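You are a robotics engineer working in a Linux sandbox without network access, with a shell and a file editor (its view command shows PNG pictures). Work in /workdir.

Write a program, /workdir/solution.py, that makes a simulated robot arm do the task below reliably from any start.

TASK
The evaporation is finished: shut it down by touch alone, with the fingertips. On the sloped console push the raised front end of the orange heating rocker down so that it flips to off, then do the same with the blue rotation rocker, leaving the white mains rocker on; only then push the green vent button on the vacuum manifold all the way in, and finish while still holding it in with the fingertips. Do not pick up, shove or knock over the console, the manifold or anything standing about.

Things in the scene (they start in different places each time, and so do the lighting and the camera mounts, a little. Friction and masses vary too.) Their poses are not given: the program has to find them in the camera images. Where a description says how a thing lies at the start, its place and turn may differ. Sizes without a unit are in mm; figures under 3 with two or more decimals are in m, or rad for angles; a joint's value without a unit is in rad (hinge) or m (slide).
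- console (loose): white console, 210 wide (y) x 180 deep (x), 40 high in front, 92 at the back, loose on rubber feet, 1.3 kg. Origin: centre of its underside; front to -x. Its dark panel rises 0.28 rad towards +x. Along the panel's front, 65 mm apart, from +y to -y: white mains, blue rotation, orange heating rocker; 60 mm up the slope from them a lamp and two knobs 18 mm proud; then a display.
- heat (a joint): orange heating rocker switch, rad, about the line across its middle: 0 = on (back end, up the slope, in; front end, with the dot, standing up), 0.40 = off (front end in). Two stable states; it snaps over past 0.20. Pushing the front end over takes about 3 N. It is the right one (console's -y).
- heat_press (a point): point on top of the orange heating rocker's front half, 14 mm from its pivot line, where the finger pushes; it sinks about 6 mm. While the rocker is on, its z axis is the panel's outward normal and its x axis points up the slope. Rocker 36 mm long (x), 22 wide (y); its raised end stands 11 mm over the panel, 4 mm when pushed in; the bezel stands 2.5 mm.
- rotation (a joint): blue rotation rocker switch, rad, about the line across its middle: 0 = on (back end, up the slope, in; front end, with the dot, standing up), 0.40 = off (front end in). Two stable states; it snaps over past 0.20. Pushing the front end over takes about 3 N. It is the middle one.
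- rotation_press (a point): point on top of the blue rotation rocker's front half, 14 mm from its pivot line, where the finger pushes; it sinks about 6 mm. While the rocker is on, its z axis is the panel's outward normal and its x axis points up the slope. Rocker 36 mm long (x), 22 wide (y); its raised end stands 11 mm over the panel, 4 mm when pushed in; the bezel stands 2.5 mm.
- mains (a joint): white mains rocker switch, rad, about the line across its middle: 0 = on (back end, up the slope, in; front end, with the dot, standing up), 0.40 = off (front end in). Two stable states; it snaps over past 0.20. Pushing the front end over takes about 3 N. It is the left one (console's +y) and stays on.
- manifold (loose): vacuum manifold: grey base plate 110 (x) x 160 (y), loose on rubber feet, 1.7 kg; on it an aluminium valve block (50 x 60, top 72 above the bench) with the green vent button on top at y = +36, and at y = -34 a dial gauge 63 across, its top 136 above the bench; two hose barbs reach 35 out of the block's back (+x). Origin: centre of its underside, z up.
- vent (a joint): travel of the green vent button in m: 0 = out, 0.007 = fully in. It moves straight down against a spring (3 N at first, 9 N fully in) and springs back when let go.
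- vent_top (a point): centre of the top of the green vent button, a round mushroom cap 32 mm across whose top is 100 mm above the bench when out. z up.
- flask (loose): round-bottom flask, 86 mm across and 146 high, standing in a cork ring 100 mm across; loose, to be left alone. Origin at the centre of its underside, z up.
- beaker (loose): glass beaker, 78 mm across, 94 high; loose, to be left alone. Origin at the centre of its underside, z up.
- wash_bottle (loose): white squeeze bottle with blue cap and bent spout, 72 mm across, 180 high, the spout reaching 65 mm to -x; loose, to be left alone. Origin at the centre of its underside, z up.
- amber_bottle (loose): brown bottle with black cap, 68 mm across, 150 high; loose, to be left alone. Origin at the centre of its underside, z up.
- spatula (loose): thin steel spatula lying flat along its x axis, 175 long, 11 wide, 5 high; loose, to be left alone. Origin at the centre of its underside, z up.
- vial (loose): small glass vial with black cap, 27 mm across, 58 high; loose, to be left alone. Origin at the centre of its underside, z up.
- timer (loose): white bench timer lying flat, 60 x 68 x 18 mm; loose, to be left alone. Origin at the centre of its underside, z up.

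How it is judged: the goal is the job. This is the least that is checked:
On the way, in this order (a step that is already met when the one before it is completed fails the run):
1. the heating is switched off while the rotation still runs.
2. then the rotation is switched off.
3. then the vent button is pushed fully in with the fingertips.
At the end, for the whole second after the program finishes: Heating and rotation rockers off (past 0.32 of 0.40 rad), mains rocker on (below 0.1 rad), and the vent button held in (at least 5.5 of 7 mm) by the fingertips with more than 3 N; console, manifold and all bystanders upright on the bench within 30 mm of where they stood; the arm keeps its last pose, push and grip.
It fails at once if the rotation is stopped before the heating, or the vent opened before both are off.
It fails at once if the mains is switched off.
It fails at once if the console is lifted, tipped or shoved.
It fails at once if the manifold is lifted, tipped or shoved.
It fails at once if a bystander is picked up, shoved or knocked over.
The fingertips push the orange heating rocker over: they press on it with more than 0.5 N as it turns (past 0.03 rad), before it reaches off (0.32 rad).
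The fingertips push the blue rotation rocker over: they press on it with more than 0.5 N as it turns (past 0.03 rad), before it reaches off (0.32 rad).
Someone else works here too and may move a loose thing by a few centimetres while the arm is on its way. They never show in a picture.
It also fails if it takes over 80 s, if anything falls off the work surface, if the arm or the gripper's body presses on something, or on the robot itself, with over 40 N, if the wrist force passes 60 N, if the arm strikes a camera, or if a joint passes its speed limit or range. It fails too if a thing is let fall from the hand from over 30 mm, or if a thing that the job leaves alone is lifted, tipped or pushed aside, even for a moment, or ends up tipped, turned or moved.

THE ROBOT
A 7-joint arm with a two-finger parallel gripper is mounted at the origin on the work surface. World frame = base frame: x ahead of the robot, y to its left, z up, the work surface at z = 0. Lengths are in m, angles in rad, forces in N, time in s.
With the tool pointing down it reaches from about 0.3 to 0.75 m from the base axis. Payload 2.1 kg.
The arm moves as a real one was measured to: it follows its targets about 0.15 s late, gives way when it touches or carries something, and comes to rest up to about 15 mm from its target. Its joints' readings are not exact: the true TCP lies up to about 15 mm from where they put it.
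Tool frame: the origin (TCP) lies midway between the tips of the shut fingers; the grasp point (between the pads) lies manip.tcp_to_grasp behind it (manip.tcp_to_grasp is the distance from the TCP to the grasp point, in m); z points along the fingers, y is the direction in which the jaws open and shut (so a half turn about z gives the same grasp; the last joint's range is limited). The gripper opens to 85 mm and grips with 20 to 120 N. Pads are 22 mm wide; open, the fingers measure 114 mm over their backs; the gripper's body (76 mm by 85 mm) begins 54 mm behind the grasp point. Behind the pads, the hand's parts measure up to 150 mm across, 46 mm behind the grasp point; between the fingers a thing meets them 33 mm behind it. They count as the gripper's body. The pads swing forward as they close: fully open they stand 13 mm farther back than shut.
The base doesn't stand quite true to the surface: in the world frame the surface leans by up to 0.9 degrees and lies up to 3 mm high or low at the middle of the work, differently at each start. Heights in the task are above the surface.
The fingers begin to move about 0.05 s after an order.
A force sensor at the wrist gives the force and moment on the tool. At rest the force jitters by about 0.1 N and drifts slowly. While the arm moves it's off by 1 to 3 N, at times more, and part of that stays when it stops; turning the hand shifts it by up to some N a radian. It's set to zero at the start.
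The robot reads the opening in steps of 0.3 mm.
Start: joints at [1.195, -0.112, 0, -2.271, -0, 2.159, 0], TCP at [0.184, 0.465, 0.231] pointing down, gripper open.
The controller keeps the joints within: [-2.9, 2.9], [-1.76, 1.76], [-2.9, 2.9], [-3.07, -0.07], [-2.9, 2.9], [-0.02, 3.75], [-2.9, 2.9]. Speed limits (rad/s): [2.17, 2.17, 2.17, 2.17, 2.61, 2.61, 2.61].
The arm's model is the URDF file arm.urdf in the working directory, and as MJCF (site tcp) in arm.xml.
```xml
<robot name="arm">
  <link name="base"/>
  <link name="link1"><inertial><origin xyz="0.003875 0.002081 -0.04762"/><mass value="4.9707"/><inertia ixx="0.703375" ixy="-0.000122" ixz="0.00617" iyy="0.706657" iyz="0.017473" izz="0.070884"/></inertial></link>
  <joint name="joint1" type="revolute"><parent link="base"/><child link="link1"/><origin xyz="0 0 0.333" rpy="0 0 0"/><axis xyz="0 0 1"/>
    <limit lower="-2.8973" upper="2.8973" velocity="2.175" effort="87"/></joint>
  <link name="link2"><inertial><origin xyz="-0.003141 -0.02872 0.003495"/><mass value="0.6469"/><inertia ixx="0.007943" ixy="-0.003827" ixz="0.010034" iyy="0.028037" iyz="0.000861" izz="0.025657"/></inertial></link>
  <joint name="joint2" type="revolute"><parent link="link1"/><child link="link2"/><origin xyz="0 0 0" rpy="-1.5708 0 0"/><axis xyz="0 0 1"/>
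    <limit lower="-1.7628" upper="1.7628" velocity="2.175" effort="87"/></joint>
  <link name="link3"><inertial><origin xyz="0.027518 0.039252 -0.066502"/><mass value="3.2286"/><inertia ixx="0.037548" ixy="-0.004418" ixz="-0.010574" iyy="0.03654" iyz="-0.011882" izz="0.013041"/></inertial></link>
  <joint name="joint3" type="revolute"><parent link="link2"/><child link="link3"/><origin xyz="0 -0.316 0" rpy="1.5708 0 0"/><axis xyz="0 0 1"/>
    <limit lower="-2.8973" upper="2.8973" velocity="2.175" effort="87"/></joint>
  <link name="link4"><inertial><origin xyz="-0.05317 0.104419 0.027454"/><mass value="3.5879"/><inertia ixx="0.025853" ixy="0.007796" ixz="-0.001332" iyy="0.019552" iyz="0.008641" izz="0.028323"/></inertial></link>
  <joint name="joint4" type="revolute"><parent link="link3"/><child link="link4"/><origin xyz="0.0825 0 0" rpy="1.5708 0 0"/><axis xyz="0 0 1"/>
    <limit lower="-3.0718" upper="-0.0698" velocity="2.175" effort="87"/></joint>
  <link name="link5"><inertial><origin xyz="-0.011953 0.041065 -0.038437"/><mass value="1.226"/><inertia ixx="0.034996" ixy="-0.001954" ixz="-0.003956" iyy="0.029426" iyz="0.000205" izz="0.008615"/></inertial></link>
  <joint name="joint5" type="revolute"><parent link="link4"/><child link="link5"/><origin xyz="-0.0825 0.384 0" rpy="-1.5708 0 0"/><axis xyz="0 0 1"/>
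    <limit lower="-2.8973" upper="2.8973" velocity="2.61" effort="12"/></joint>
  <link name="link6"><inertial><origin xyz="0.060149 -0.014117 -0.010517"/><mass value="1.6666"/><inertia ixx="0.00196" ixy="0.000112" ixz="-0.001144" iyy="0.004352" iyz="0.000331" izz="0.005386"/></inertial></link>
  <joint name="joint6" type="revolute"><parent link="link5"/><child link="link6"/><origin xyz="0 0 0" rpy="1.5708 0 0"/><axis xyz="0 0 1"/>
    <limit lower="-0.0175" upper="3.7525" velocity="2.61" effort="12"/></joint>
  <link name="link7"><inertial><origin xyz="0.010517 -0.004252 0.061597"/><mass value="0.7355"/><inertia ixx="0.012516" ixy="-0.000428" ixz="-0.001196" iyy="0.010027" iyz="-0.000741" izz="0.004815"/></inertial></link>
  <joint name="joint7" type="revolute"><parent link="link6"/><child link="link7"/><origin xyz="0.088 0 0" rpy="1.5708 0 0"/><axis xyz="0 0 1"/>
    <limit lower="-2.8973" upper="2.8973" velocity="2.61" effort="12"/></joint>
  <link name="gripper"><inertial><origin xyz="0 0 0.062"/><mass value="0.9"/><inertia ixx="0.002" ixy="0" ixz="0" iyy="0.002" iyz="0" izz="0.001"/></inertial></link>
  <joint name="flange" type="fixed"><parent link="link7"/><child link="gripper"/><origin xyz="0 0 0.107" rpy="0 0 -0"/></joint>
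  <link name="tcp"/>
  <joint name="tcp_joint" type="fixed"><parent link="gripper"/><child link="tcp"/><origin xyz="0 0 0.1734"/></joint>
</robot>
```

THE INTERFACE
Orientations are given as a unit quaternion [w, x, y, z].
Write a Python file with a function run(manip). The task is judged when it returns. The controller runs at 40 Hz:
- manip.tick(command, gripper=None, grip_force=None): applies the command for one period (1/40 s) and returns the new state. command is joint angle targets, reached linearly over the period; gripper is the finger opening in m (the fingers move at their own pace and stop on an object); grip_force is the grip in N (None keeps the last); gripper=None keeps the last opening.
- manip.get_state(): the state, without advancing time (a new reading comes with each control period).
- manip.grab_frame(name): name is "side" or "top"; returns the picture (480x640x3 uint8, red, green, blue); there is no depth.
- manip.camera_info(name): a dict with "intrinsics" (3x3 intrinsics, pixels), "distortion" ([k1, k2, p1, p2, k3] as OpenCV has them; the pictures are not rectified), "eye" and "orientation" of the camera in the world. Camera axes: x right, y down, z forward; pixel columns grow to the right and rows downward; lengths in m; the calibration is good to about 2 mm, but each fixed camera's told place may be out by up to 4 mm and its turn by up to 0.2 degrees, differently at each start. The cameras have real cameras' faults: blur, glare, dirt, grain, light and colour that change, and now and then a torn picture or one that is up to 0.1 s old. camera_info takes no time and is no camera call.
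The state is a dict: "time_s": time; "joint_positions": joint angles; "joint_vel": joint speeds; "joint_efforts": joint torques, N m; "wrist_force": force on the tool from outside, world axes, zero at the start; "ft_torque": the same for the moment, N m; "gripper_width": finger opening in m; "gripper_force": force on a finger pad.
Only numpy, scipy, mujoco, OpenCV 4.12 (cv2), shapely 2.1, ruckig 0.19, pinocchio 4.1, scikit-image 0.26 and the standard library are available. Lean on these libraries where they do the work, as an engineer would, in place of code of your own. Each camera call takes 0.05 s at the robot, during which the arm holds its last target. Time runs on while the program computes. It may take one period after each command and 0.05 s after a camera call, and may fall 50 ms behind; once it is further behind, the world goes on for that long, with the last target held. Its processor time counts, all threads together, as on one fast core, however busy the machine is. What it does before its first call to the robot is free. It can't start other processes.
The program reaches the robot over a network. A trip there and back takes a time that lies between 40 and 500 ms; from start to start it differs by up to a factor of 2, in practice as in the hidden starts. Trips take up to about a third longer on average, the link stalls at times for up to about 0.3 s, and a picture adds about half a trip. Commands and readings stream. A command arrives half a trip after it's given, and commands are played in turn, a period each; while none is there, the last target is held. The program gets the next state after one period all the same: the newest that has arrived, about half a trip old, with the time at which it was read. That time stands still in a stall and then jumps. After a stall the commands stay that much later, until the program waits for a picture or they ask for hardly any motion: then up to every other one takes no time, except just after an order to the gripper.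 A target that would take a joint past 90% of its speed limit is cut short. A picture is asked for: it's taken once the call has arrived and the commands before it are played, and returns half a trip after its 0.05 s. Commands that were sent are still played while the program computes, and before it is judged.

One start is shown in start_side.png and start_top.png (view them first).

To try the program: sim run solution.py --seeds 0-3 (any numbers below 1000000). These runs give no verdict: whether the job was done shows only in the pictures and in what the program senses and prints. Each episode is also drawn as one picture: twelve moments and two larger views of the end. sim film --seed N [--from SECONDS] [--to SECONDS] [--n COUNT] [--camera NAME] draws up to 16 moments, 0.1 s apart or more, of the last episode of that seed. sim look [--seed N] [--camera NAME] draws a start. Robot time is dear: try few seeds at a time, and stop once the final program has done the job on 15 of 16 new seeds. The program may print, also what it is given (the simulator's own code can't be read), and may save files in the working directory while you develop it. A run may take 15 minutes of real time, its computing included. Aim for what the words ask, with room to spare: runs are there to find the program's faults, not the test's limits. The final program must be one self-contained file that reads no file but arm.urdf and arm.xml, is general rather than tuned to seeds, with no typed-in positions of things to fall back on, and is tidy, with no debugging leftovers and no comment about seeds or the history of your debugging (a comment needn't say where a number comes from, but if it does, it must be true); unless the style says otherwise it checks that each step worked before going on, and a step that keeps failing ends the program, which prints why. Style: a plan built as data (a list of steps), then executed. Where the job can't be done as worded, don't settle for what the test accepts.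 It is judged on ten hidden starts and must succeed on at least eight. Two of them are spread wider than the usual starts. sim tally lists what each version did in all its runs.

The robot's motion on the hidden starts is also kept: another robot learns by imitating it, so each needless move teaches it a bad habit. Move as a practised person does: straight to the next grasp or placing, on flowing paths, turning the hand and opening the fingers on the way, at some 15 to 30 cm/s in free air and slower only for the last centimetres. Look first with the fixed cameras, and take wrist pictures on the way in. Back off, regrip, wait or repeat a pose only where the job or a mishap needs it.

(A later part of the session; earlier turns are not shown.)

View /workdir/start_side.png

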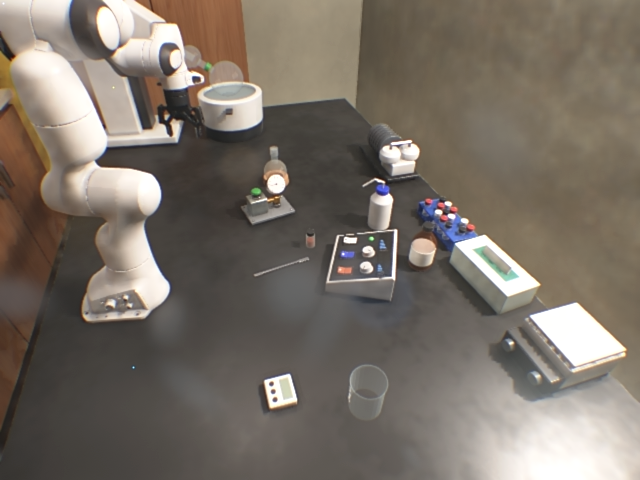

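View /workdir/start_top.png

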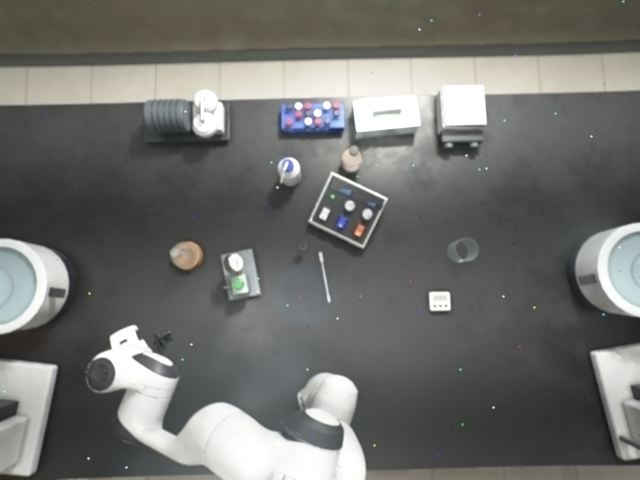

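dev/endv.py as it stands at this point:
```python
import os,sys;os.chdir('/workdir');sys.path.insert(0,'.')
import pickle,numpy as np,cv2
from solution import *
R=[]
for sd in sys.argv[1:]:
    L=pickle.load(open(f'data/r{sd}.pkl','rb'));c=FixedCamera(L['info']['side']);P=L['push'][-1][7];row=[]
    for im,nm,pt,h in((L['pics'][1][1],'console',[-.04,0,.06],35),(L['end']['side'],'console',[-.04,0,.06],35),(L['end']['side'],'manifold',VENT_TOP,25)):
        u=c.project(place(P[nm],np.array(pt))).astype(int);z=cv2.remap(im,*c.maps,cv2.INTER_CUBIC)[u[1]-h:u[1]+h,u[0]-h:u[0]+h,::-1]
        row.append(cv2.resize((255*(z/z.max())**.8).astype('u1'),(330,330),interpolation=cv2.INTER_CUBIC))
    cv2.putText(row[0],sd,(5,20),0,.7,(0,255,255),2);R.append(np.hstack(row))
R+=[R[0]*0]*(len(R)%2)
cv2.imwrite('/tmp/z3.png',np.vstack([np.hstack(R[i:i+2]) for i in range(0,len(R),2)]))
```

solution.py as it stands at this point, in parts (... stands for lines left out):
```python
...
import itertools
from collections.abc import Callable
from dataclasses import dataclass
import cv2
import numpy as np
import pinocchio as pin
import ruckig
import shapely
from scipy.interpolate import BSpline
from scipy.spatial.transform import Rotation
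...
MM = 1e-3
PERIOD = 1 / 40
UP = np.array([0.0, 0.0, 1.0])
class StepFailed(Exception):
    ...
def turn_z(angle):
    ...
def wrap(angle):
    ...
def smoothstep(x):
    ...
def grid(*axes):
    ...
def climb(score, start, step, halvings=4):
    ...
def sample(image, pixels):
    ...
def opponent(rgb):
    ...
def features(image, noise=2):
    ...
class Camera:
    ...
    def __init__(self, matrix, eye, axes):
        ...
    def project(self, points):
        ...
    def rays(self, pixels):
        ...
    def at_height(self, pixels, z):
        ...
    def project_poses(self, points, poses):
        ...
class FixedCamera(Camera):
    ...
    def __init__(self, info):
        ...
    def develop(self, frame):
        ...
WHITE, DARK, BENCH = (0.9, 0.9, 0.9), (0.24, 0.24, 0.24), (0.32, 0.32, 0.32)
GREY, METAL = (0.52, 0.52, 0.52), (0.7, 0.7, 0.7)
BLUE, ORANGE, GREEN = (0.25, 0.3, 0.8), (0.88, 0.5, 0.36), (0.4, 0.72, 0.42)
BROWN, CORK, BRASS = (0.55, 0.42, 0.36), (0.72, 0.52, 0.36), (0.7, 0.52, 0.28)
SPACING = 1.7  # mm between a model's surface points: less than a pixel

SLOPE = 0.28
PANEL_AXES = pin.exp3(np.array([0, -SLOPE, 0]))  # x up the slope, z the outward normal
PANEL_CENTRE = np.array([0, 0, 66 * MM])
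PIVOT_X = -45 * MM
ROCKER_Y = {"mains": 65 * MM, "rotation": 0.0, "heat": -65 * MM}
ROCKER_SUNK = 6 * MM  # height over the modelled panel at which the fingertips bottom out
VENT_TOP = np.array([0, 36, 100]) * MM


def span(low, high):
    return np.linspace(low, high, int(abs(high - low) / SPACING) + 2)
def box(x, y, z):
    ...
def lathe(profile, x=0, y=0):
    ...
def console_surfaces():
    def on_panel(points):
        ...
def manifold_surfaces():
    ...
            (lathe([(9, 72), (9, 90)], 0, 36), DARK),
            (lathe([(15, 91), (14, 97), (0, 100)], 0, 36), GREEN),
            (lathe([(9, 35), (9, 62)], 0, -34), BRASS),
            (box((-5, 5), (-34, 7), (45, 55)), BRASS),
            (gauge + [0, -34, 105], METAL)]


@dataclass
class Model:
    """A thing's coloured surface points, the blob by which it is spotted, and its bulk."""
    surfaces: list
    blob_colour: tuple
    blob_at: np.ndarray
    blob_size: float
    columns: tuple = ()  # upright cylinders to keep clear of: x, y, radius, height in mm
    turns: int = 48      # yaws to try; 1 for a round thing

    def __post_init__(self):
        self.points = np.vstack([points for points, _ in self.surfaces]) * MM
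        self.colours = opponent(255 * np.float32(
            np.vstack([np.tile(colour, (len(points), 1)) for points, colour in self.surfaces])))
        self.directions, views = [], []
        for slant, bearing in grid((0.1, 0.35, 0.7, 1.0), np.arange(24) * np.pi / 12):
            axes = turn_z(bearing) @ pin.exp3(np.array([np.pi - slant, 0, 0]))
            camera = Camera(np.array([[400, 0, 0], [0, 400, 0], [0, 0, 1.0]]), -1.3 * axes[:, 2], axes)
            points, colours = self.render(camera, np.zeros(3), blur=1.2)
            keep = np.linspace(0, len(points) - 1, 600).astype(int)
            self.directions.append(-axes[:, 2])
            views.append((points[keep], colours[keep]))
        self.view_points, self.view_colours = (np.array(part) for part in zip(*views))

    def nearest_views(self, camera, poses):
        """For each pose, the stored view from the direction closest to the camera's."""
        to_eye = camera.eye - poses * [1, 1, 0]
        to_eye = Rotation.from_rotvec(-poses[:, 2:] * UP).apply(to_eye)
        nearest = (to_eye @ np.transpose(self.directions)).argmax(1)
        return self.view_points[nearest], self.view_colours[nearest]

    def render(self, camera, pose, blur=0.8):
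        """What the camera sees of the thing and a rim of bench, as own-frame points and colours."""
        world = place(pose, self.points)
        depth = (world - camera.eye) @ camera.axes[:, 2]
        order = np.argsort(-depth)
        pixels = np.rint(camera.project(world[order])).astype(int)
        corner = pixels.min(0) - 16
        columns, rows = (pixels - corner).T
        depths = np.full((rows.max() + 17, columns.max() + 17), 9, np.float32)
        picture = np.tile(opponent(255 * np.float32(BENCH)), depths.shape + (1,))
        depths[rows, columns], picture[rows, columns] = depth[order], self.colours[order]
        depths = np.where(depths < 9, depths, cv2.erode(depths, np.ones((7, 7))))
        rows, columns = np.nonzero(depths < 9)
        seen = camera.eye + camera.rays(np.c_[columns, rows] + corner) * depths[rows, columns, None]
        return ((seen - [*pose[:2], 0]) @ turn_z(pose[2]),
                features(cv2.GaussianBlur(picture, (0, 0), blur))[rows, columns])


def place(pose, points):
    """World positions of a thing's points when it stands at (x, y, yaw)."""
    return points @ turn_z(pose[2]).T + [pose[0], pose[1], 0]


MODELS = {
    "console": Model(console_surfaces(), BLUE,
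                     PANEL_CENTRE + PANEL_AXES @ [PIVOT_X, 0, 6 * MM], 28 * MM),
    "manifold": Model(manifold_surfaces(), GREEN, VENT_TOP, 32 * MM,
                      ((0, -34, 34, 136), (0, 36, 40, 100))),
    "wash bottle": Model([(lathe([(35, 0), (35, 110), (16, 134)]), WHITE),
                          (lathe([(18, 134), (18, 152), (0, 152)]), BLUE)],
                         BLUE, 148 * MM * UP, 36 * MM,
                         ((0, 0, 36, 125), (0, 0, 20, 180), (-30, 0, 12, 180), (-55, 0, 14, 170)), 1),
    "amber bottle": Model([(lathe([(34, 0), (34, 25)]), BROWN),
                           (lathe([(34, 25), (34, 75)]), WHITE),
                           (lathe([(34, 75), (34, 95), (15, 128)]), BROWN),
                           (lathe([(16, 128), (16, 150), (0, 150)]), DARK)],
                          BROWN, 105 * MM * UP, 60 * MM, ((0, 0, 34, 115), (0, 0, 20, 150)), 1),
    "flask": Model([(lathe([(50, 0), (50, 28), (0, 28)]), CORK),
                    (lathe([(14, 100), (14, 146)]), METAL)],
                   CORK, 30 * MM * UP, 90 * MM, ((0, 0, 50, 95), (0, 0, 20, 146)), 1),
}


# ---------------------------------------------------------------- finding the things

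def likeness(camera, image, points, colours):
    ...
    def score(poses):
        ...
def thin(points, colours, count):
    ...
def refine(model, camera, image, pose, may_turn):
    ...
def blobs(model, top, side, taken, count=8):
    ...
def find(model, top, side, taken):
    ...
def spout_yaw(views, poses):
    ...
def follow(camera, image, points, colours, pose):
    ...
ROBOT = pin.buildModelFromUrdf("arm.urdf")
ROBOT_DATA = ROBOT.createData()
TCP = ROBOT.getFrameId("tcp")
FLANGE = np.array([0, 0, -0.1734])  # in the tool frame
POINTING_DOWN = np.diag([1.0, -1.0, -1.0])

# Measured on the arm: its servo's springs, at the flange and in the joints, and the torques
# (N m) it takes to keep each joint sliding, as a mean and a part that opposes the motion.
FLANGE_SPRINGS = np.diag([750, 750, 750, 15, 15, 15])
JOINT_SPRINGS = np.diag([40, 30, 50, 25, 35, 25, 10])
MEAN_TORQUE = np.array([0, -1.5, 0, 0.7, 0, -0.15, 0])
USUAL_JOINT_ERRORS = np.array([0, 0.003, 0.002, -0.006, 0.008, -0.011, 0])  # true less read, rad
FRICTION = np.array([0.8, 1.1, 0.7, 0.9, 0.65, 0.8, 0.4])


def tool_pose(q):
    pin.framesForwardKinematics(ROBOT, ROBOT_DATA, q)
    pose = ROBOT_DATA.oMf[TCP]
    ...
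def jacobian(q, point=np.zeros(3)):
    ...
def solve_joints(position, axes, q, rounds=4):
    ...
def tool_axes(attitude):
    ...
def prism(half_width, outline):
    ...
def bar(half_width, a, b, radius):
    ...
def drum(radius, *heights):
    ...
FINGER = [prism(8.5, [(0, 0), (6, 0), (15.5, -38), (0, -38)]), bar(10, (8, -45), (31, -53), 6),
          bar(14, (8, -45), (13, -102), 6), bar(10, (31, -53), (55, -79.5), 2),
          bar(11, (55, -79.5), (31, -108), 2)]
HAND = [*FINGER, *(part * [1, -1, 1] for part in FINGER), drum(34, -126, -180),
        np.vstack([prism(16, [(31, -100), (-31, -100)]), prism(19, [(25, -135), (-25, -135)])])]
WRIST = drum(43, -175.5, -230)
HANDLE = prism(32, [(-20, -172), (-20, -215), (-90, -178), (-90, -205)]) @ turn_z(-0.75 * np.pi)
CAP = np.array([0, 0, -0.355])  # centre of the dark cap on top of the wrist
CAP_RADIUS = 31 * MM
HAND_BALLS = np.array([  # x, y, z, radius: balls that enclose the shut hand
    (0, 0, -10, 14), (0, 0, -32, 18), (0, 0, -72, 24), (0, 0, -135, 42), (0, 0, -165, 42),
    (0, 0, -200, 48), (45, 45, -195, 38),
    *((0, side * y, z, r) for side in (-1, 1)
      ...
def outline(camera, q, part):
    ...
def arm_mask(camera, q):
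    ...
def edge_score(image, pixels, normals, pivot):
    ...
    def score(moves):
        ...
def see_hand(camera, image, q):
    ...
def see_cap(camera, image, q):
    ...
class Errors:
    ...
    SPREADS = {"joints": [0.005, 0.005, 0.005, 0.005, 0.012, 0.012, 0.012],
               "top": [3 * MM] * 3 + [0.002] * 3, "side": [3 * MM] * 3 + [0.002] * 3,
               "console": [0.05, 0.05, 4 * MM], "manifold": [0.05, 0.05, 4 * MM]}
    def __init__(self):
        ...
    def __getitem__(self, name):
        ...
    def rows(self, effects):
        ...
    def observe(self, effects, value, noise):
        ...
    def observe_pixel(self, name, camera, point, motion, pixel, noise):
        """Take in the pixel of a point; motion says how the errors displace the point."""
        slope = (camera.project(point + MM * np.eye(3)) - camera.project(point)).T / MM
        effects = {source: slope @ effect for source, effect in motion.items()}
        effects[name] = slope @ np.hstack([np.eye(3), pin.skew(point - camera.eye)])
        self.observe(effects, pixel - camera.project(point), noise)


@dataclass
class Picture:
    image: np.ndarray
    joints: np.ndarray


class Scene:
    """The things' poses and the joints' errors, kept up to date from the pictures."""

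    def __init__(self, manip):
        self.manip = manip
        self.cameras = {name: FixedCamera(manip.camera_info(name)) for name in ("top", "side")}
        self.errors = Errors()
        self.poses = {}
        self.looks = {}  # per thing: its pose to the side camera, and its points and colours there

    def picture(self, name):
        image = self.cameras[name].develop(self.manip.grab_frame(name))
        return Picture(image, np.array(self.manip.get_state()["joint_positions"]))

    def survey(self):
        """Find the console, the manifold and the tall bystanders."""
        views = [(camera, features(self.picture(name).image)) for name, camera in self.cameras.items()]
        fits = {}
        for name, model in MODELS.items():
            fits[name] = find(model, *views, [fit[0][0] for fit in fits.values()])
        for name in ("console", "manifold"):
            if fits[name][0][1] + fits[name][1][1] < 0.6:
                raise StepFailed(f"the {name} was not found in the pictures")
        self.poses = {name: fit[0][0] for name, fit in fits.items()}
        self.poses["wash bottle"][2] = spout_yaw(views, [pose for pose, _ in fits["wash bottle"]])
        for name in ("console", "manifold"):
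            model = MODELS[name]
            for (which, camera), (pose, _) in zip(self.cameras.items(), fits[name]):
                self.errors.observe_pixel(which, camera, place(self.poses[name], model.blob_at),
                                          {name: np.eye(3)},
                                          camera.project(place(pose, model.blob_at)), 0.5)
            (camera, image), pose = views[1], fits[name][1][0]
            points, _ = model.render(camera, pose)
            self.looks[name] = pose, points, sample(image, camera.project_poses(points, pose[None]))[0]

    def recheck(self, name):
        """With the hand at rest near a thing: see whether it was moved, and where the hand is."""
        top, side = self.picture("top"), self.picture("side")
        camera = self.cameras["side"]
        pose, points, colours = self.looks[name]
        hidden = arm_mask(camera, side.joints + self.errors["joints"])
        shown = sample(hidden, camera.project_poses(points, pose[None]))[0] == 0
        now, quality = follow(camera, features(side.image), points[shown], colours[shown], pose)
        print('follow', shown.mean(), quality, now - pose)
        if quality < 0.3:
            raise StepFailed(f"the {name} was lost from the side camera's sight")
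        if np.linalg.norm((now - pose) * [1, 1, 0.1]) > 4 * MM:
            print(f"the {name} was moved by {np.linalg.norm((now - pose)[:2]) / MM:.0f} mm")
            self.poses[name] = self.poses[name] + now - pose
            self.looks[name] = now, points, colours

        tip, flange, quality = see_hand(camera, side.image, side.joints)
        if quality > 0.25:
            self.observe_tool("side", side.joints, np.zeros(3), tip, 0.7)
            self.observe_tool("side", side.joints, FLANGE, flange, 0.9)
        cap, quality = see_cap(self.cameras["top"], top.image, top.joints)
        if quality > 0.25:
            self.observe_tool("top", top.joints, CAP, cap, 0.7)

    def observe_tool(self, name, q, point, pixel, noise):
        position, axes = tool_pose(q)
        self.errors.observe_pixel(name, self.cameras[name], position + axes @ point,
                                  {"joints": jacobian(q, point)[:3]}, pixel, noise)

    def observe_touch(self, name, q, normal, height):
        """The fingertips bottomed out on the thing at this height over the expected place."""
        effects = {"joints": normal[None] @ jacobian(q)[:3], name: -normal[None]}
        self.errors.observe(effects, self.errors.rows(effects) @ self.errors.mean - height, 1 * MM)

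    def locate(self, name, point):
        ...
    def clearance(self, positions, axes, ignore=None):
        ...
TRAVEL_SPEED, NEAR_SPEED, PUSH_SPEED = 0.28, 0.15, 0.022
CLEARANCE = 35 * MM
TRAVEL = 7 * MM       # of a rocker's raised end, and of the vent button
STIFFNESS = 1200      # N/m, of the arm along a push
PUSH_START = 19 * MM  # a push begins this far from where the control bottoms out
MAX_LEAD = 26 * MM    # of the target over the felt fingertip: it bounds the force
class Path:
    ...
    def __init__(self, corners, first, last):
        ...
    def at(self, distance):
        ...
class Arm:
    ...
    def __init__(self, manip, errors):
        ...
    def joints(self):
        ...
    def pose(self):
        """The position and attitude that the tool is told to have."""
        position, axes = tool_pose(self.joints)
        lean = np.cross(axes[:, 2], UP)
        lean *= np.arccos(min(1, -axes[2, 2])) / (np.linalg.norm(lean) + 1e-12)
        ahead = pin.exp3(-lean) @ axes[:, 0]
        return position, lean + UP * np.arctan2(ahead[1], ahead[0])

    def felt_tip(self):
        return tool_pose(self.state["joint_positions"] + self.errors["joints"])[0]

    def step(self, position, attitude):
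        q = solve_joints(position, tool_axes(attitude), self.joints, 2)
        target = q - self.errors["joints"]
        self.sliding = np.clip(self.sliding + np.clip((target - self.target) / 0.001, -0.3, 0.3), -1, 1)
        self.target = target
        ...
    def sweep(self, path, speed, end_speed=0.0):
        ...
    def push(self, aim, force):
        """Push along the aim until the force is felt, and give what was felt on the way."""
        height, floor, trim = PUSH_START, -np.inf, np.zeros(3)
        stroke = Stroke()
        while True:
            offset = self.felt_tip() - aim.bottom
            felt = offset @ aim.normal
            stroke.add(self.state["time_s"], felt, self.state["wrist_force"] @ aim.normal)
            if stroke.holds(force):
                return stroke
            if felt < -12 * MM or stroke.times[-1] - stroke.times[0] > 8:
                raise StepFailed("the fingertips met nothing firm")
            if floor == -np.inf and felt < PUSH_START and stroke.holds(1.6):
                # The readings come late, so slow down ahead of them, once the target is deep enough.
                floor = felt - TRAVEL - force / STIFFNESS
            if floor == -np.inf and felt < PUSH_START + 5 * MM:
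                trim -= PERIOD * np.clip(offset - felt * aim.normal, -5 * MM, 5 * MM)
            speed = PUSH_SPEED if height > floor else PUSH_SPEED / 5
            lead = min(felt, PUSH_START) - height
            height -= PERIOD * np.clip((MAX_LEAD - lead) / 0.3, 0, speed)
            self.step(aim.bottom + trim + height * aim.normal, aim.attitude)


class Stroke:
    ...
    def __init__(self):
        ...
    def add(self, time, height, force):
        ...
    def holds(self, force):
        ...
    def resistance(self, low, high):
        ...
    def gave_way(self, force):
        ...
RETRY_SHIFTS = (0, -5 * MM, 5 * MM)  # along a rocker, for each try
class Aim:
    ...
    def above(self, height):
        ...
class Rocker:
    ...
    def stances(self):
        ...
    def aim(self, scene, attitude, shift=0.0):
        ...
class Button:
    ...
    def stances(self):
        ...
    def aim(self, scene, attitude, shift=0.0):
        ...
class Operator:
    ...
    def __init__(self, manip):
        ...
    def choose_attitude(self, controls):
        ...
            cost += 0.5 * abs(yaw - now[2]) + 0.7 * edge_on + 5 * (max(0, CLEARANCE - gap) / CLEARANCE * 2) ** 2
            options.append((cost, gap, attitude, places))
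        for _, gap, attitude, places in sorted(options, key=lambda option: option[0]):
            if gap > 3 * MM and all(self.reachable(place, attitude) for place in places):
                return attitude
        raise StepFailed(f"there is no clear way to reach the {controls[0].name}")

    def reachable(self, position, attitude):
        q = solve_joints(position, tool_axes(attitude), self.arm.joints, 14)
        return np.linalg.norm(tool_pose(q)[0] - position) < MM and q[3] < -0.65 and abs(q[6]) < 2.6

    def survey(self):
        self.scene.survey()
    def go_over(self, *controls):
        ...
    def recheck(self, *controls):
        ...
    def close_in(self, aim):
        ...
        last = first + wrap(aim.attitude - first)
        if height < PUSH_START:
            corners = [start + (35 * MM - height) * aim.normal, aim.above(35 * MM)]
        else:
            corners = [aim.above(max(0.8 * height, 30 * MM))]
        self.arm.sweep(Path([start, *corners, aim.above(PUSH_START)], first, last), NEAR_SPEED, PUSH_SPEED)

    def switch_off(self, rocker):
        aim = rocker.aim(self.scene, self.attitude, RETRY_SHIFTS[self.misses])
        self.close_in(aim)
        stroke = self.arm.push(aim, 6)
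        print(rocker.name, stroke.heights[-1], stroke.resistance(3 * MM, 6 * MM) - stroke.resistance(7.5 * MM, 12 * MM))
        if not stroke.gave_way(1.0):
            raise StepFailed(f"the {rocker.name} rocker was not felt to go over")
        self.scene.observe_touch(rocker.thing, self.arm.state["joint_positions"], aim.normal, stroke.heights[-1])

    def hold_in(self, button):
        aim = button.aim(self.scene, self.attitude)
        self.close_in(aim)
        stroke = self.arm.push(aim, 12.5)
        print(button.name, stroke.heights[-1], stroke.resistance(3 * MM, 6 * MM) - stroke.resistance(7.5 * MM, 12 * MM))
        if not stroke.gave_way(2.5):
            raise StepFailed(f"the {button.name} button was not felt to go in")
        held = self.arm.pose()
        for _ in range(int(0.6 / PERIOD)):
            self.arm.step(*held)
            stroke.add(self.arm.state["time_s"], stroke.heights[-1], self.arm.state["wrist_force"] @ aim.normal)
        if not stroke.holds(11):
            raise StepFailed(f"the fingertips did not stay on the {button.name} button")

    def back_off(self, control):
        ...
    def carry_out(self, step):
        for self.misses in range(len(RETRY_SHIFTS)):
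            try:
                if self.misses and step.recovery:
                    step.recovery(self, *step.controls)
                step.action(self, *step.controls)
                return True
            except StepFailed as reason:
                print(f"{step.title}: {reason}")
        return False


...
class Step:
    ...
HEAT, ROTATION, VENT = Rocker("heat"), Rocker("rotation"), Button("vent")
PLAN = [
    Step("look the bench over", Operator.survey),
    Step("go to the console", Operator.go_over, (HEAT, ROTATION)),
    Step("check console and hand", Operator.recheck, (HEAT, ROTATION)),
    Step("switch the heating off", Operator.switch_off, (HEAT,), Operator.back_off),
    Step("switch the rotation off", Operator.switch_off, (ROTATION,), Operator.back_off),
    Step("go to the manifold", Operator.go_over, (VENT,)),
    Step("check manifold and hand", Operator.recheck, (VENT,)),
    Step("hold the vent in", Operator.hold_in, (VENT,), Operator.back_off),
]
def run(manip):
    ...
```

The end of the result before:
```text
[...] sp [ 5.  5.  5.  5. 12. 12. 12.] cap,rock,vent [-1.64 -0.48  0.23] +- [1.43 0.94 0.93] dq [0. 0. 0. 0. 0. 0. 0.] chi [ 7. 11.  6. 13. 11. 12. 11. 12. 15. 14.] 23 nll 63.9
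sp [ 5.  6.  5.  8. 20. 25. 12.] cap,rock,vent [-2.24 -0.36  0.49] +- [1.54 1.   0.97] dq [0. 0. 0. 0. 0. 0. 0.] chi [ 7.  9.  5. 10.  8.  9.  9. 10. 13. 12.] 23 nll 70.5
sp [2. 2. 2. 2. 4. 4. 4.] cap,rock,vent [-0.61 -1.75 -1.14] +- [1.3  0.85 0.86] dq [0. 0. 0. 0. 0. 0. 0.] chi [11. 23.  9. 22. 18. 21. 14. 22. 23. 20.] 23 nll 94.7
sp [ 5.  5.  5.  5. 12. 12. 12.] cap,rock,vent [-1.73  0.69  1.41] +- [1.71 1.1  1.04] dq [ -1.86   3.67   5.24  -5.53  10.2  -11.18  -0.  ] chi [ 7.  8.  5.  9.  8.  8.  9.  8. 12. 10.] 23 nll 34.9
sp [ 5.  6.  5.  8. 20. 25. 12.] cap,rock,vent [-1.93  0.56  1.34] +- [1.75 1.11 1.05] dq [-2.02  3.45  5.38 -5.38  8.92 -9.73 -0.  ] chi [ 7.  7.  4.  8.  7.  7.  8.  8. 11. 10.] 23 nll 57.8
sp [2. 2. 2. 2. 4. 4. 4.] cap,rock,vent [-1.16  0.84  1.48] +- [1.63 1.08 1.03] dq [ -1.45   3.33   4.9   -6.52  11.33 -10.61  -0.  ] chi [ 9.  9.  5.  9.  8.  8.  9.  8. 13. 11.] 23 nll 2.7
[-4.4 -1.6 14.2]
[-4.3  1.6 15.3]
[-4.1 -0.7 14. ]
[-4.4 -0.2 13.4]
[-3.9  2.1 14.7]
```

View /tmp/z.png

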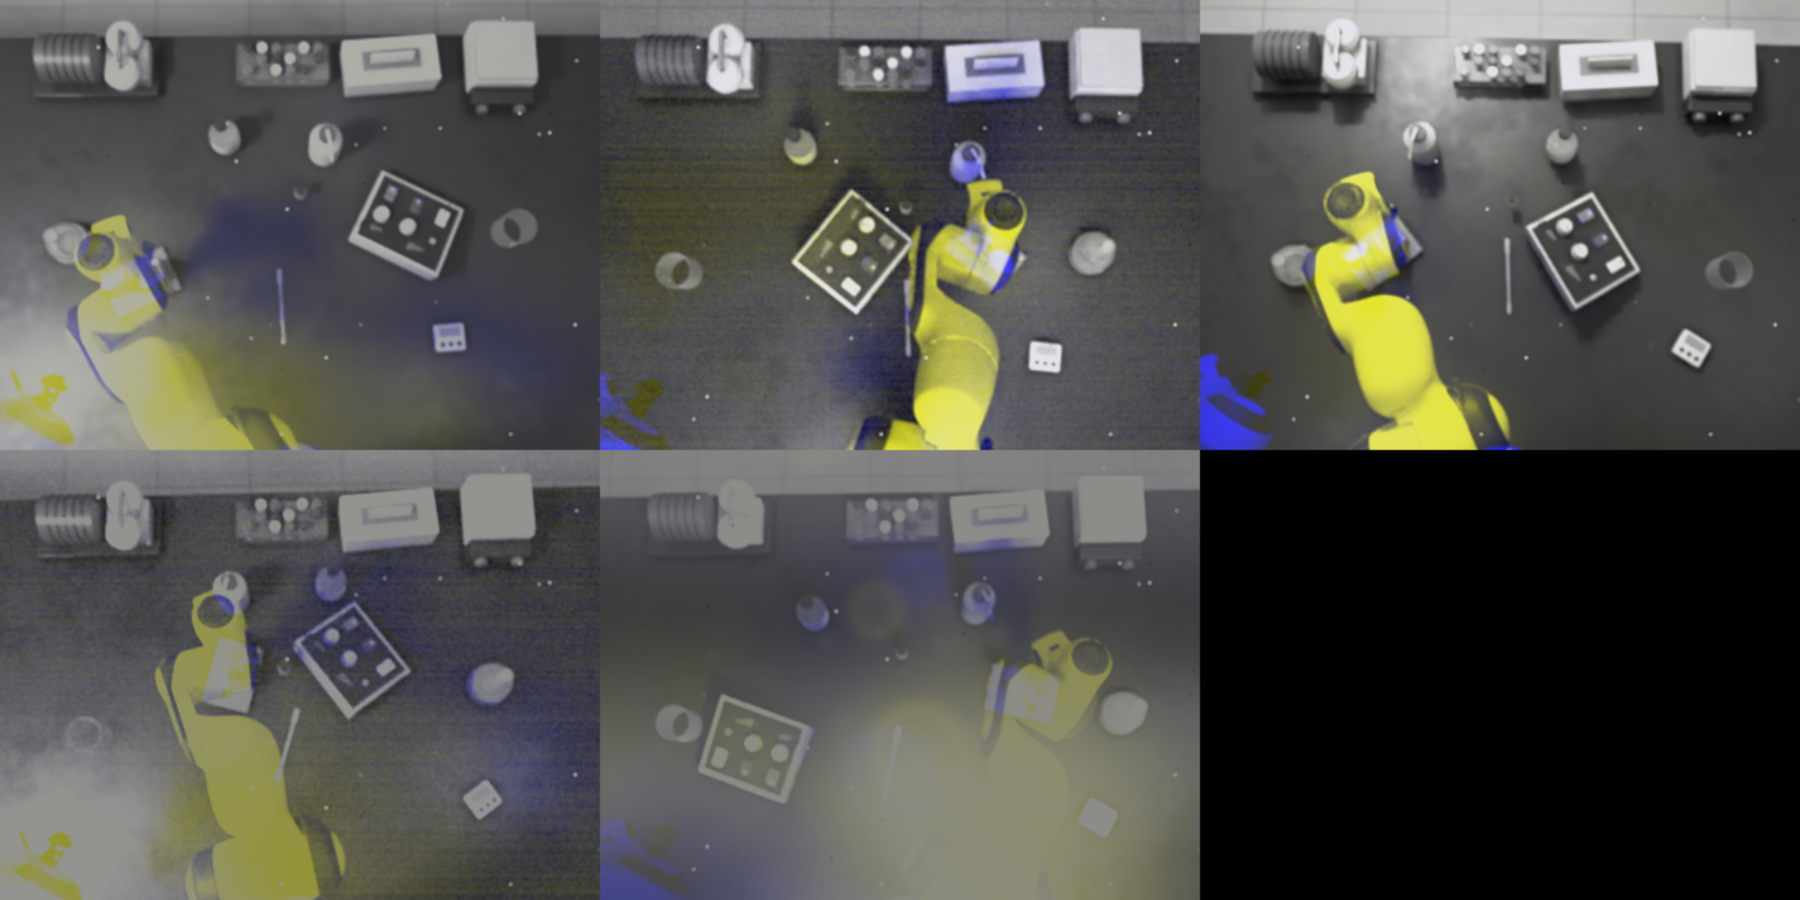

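```bash
cd /workdir; python - <<'E'
s=open('solution.py').read()
def rep(a,b):
    global s
    assert a in s,a
    s=s.replace(a,b)
rep("[0, 0.003, 0.002, -0.006, 0.008, -0.011, 0]","[-1.5, 3.3, 4.5, -6.5, 11, -10.5, 0]) / 1000 #X")
rep(" #X)  # true less read, rad","  # true less read, rad")
s=''.join(l for l in s.splitlines(True) if not l.lstrip().startswith(("print('follow'","print(rocker.name","print(button.name")))
a=s.index("@dataclass\nclass Rocker");b=s.index("    def reachable(")
s=s[:a]+'''@dataclass
class Rocker:
    name: str
    thing = "console"
    hover = 45 * MM

    def stances(self, heading, yaw):
        """Attitudes with their costs: best square to the panel, with the hand's narrow side
        towards the console's front edge, so that it overhangs nothing low standing there."""
        for pitch, roll, quarter in grid((SLOPE, 0.2, 0.12, 0.04), (0, -0.15, 0.15), range(4)):
            lean = turn_z(heading) @ [roll, -pitch, 0]
            askew = SLOPE - pitch
            yield (lean + UP * (yaw + wrap(heading + quarter * np.pi / 2 - yaw)),
                   4 * askew + 30 * askew ** 2 + 10 * abs(roll) + 1.5 * (quarter % 2))

    def aim(self, scene, attitude, shift=0.0):
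        panel = turn_z(scene.poses[self.thing][2]) @ PANEL_AXES
        axes = panel.T @ tool_axes(attitude)
        tips = grid((-11 * MM, 11 * MM), (-7.5 * MM, 7.5 * MM), [0]) @ axes.T
        # The more upright the hand, the more it is the tips' up-slope edge that pushes.
        along = -13 * MM + axes[0, 2] / SLOPE * (tips[:, 0].max() - 2 * MM) + shift
        point = [PIVOT_X + along, ROCKER_Y[self.name], ROCKER_SUNK - tips[:, 2].min()]
        bottom = scene.locate(self.thing, PANEL_CENTRE + PANEL_AXES @ point)
        return Aim(bottom, panel[:, 2], attitude)


@dataclass
class Button:
    name: str
    thing = "manifold"
    hover = 68 * MM  # higher than the gauge

    def stances(self, heading, yaw):
        """Attitudes with their costs: best upright, at any heading of the manifold."""
        for attitude in grid(*[(0, -0.15, 0.15)] * 2, yaw + np.arange(-3, 4) * np.pi / 6):
            yield attitude, 10 * np.linalg.norm(attitude[:2])

    def aim(self, scene, attitude):
        return Aim(scene.locate(self.thing, VENT_TOP - TRAVEL * UP), UP, attitude)


class Operator:
    """Carries out the steps of a plan."""

    def __init__(self, manip):
        self.scene = Scene(manip)
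        self.arm = Arm(manip, self.scene.errors)
        self.attitude = None  # of the hand at the controls it is working on
        self.misses = 0       # failed tries at the current step

    def choose_attitude(self, controls):
        """An attitude for the controls: in reach, clear of things, easy to see and to turn to."""
        first, yaw = controls[0], self.arm.pose()[1][2]
        options = []
        for attitude, cost in first.stances(self.scene.poses[first.thing][2], yaw):
            axes = tool_axes(attitude)
            aims = [control.aim(self.scene, attitude) for control in controls]
            places = np.array([aim.above(height) for aim in aims for height in (0, first.hover)])
            gap = self.scene.clearance(places, axes, ignore=first.thing).min()
            sight = (places[0] - self.scene.cameras["side"].eye)[:2]
            edge_on = abs(axes[:2, 1] @ sight) / np.linalg.norm(sight)
            cramped = max(0, 1 - gap / CLEARANCE)
            cost += 0.5 * abs(attitude[2] - yaw) + 0.7 * edge_on + 20 * cramped ** 2
            options.append((cost, gap, attitude, places))
        for _, gap, attitude, places in sorted(options, key=lambda option: option[0]):
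            if gap > 0 and all(self.reachable(position, attitude) for position in places):
                return attitude
        raise StepFailed(f"there is no clear way to reach the {first.name} control")

'''+s[b:]
rep('''        for self.misses in range(len(RETRY_SHIFTS)):
            try:
                if self.misses and''','''        """Do a step, trying again if it fails; gives whether it worked."""
        for misses in range(len(RETRY_SHIFTS)):
            self.misses = misses
            try:
                if misses and''')
rep('''        self.scene.observe_touch(rocker.thing, self.arm.state["joint_positions"], aim.normal, stroke.heights[-1])''','''        self.scene.observe_touch(rocker.thing, self.arm.joints, aim.normal, stroke.heights[-1])''')
rep('''            stroke.add(self.arm.state["time_s"], stroke.heights[-1], self.arm.state["wrist_force"] @ aim.normal)''','''            self.arm.feel(aim, stroke)''')
rep('''            offset = self.felt_tip() - aim.bottom
            felt = offset @ aim.normal
            stroke.add(self.state["time_s"], felt, self.state["wrist_force"] @ aim.normal)
''','''            offset = self.feel(aim, stroke)
            felt = offset @ aim.normal
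''')
rep('''    def felt_tip(self):
        return tool_pose(self.state["joint_positions"] + self.errors["joints"])[0]
''','''    def feel(self, aim, stroke):
        """Note the latest reading in the stroke; gives the fingertips' offset from the aim."""
        offset = tool_pose(self.state["joint_positions"] + self.errors["joints"])[0] - aim.bottom
        stroke.add(self.state["time_s"], offset @ aim.normal, self.state["wrist_force"] @ aim.normal)
        return offset
''')
rep('''    def switch_off(self, rocker):
''','''    def switch_off(self, rocker):
        """Push the rocker's front end down, and check that it was felt to yield."""
''')
rep('''    def hold_in(self, button):
''','''    def hold_in(self, button):
        """Push the button onto its stop, with force to spare over its spring, and stay there."""
''')
rep("{\"mains\": 65","{\"mains\": 65")
open('solution.py','w').write(s)
E
grep -n USUAL solution.py; awk 'length>105{print FILENAME": "FNR": "length}' solution.py
cat > dev/fA.py <<'E'
_sv=Scene.survey
def _s(self):
    _sv(self)
    for n,d in(('console',np.array([.028,-.025,.2])),('manifold',np.array([-.03,.025,-.25]))):
        self.poses[n]=self.poses[n]+d;self.looks[n]=(self.looks[n][0]+d,*self.looks[n][1:])
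Scene.survey=_s
E
cat > dev/fB.py <<'E'
_ci=Operator.close_in;_n=[0]
def _c(self,aim):
    _n[0]+=1
    x=turn_z(self.scene.poses['console'][2])@PANEL_AXES[:,0]
    if _n[0]==1:aim.bottom=aim.bottom+.026*x
    if _n[0]==3:aim.bottom=aim.bottom-.022*x
    if _n[0]==5:aim.bottom=aim.bottom+turn_z(self.scene.poses['manifold'][2])@[0,.034,0]
    _ci(self,aim)
Operator.close_in=_c
E
cat > dev/fC.py <<'E'
_st=Rocker.stances
def _s(self,h,y):
    for a,c in _st(self,h,y):
        l=turn_z(-h)@(a*[1,1,0])
        if abs(l[1]+.04)<1e-6 and l[0]>.1:yield a,c
Rocker.stances=_s
E
cat > dev/gof.sh <<'E'
cd /workdir; cat solution.py dev/f$1.py dev/tail.py > dev/fault.py; sim run dev/fault.py --seeds $2 | grep -v '^1 run'; mv data/run_tmp_* data/r$2.pkl
E
bash dev/gof.sh A 8; bash dev/gof.sh B 10; bash dev/gof.sh C 12; python dev/endv.py 8 10 12; python dev/an.py 8 10 12; python - <<'E'
import pickle,sys;sys.path.insert(0,'.')
from solution import *
for sd in(8,10,12):
  for p in pickle.load(open(f'data/r{sd}.pkl','rb'))['push']:
    s=Stroke();vars(s).update(p[6]);print(sd,round(s.resistance(.003,.006)-s.resistance(.0075,.012),2))
E
```

View /tmp/z3.png

View /tmp/z.png

```text
375:USUAL_JOINT_ERRORS = np.array([-1.5, 3.3, 4.5, -6.5, 11, -10.5, 0]) / 1000  # true less read, rad
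520:        self.mean[self.slots["joints"]] = USUAL_JOINT_ERRORS
solution.py: 886: 107
seed 8: ran (19.39 s, 0.44 s of it while the program computed)
  peaks (forces smoothed over 0.04 s; joint_speed as a share of its limit): {'wrist_N': 14.91, 'joint_speed': 0.5}
  printed:
    the console was moved by 38 mm
    the manifold was moved by 39 mm
    Heating and rotation are off, and the vent is held in.
seed 8 drawn, picture: /workdir/pics/film_28_8.png
seed 10: ran (34.52 s, 0.14 s of it while the program computed)
  peaks (forces smoothed over 0.04 s; joint_speed as a share of its limit): {'wrist_N': 17.06, 'joint_speed': 0.33}
  printed:
    switch the heating off: the heat rocker was not felt to go over
    switch the rotation off: the rotation rocker was not felt to go over
    hold the vent in: the fingertips met nothing firm
    Heating and rotation are off, and the vent is held in.
seed 10 drawn, picture: /workdir/pics/film_29_10.png
seed 12: ran (20.33 s, 0.58 s of it while the program computed)
  peaks (forces smoothed over 0.04 s; joint_speed as a share of its limit): {'wrist_N': 13.77, 'joint_speed': 0.42}
  printed:
    Heating and rotation are off, and the vent is held in.
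seed 12 drawn, picture: /workdir/pics/film_30_12.png
8 lat [ 1.4 -1.4] h -1.3 peakF 12.3 tip err [-9.5  1.  -6.7] dq [ -2.9   4.3   3.6  -7.9  14.6 -15.    0. ] z [-2.5  1. ]
8 lat [ 1.  -1.3] h 0.2 peakF 15.9 tip err [-9.5  0.2 -6.1] dq [ -2.9   3.8   3.5  -7.8  13.5 -15.3   0. ] z [-3.3  0.7]
8 lat [-1.8  1.3] h -1.0 peakF 14.4 tip err [-5.9  5.8 -6.2] dq [ -2.5   3.7   3.8  -6.5  13.2 -13.1  -0. ] z [-2.4  0.8]
    top [1.1 1. ] 0.82    side [-3.5  2.5 -0.6  3. ] 0.54    top [0.8 1.1] 0.78    side [-3.1  2.2 -0.7  2.4] 0.42
10 lat [-0.4 -1.1] h 2.2 peakF 16.6 tip err [-5.6  1.3 -3.1] dq [-2.2  2.   3.9 -5.8 10.4 -5.1 -0. ] z [1.3 0.9]
10 lat [ 0.6 -0.2] h 2.2 peakF 11.2 tip err [-5.3  1.6 -3.1] dq [-1.9  2.   4.1 -5.6  9.  -4.3  0. ] z [1.3 1. ]
10 lat [-0.1 -0.5] h -4.2 peakF 16.2 tip err [-5.5  2.4 -3.8] dq [-1.9  3.   4.3 -6.  10.9 -2.9 -0. ] z [2.6 1.3]
10 lat [ 0.6 -0.7] h 0.0 peakF 13.2 tip err [-5.   2.7 -3.6] dq [-1.8  3.   4.5 -5.9 11.2 -0.9 -0. ] z [2.8 1.2]
10 lat [-1.4  0.3] h 0.6 peakF 14.1 tip err [-4.6  3.3 -4.6] dq [-3.2  1.8  3.4 -7.8  6.7 -4.2 -0. ] z [2.4 0.7]
    top [2.4 1. ] 0.54    side [-1.9 -0.5 -1.4 -0.4] 0.6    top [1.8 0.9] 0.56    side [-1.9 -0.5 -1.4 -0.4] 0.59
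12 lat [ 1.7 -0.5] h -2.1 peakF 10.3 tip err [-3.1  6.6 -4.8] dq [-1.3  2.5  4.4 -8.6  9.5 -4.5  0. ] z [1.4 0.1]
12 lat [ 1.6 -0.2] h -0.7 peakF 10.5 tip err [-3.9  5.6 -4.1] dq [-1.4  1.6  4.3 -8.3  7.2 -4.4  0. ] z [ 0.2 -0.2]
12 lat [-1.2 -0.5] h 3.5 peakF 13.4 tip err [-5.1  2.6 -4. ] dq [-0.2  1.   4.8 -7.3  5.1 -1.7  0. ] z [ 0.6 -0.3]
    top [-1.9  1.5] 0.6    side [-4.8 -0.9 -3.7 -0.7] 0.8    top [-0.5  1.5] 0.75    side [-3.8  0.4 -4.9  0.4] 0.59
8 2.11
8 2.7
8 4.81
10 0.32
10 2.5
10 0.07
10 2.78
10 4.63
12 1.79
12 2.15
12 4.95
```

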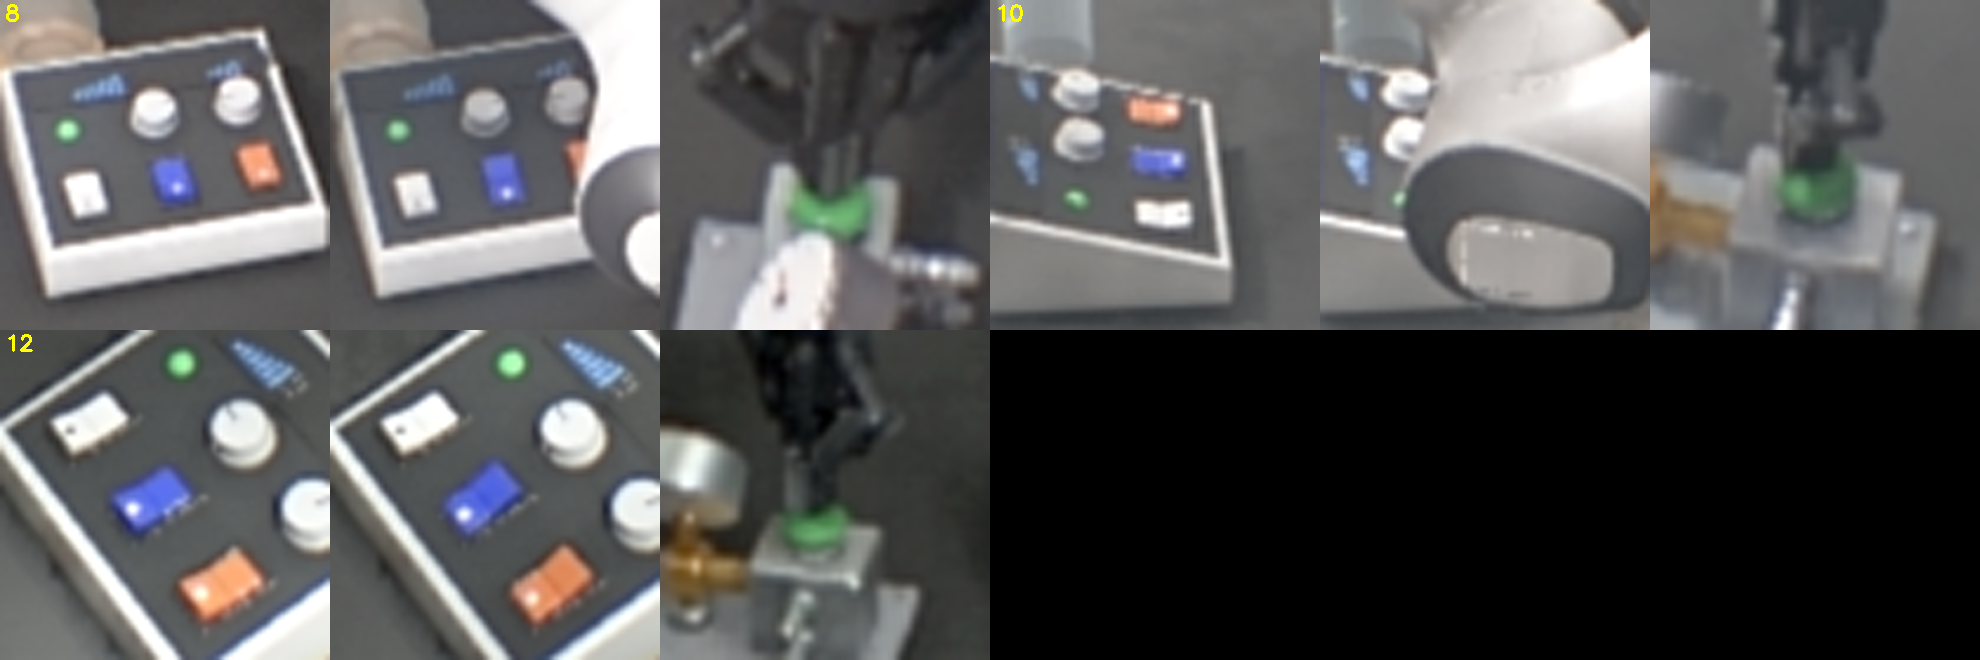

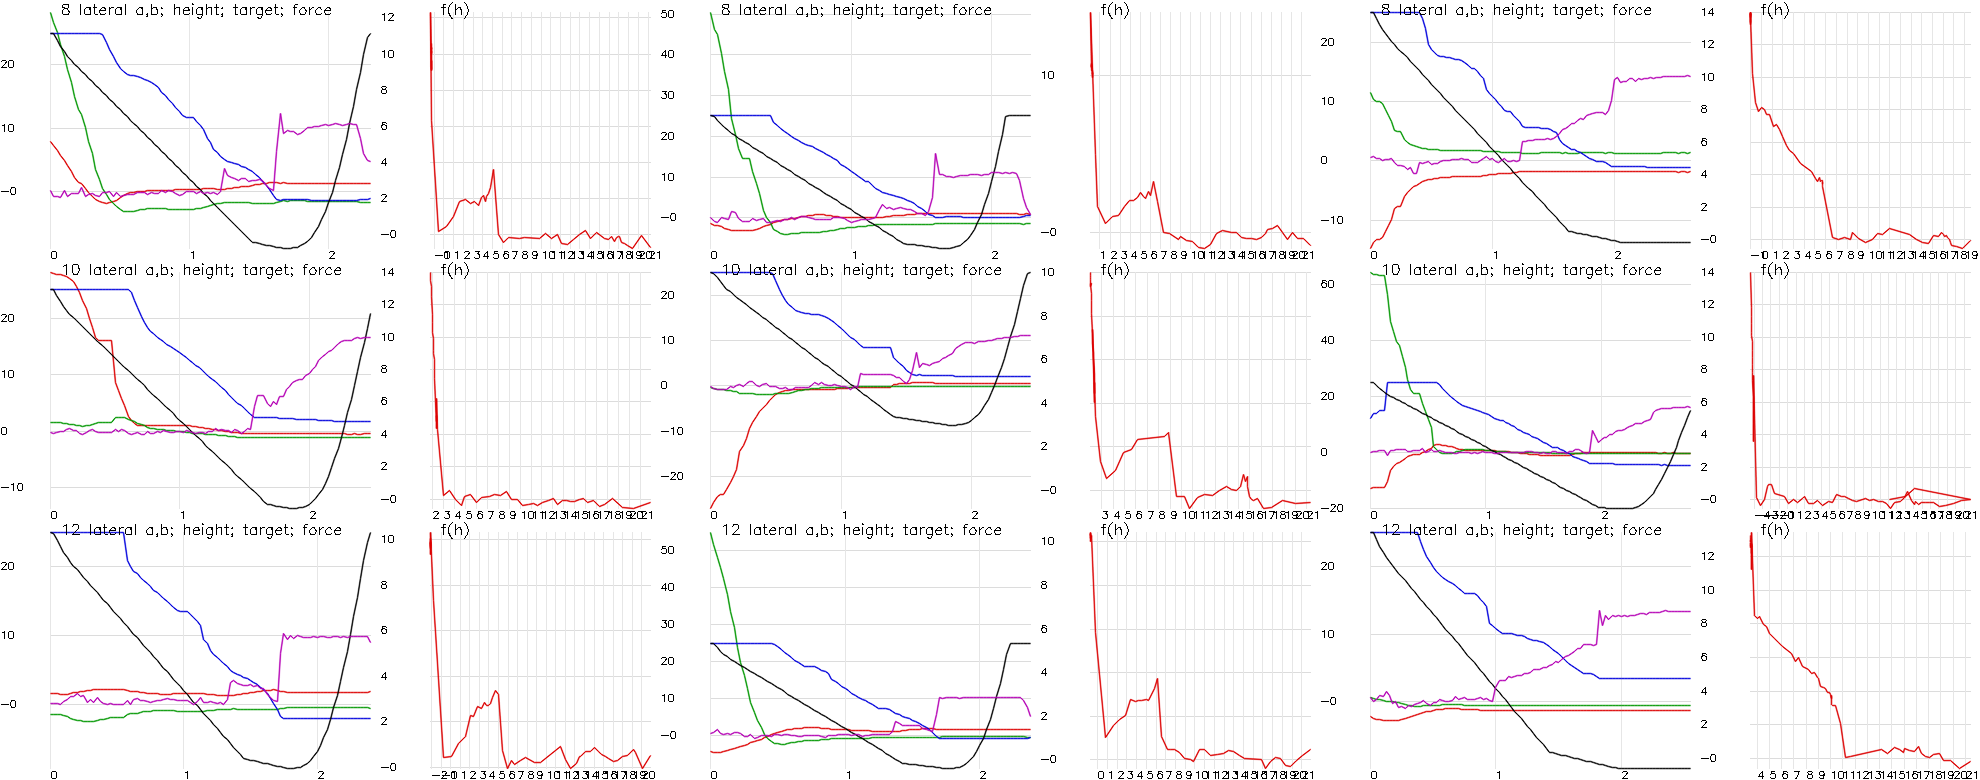

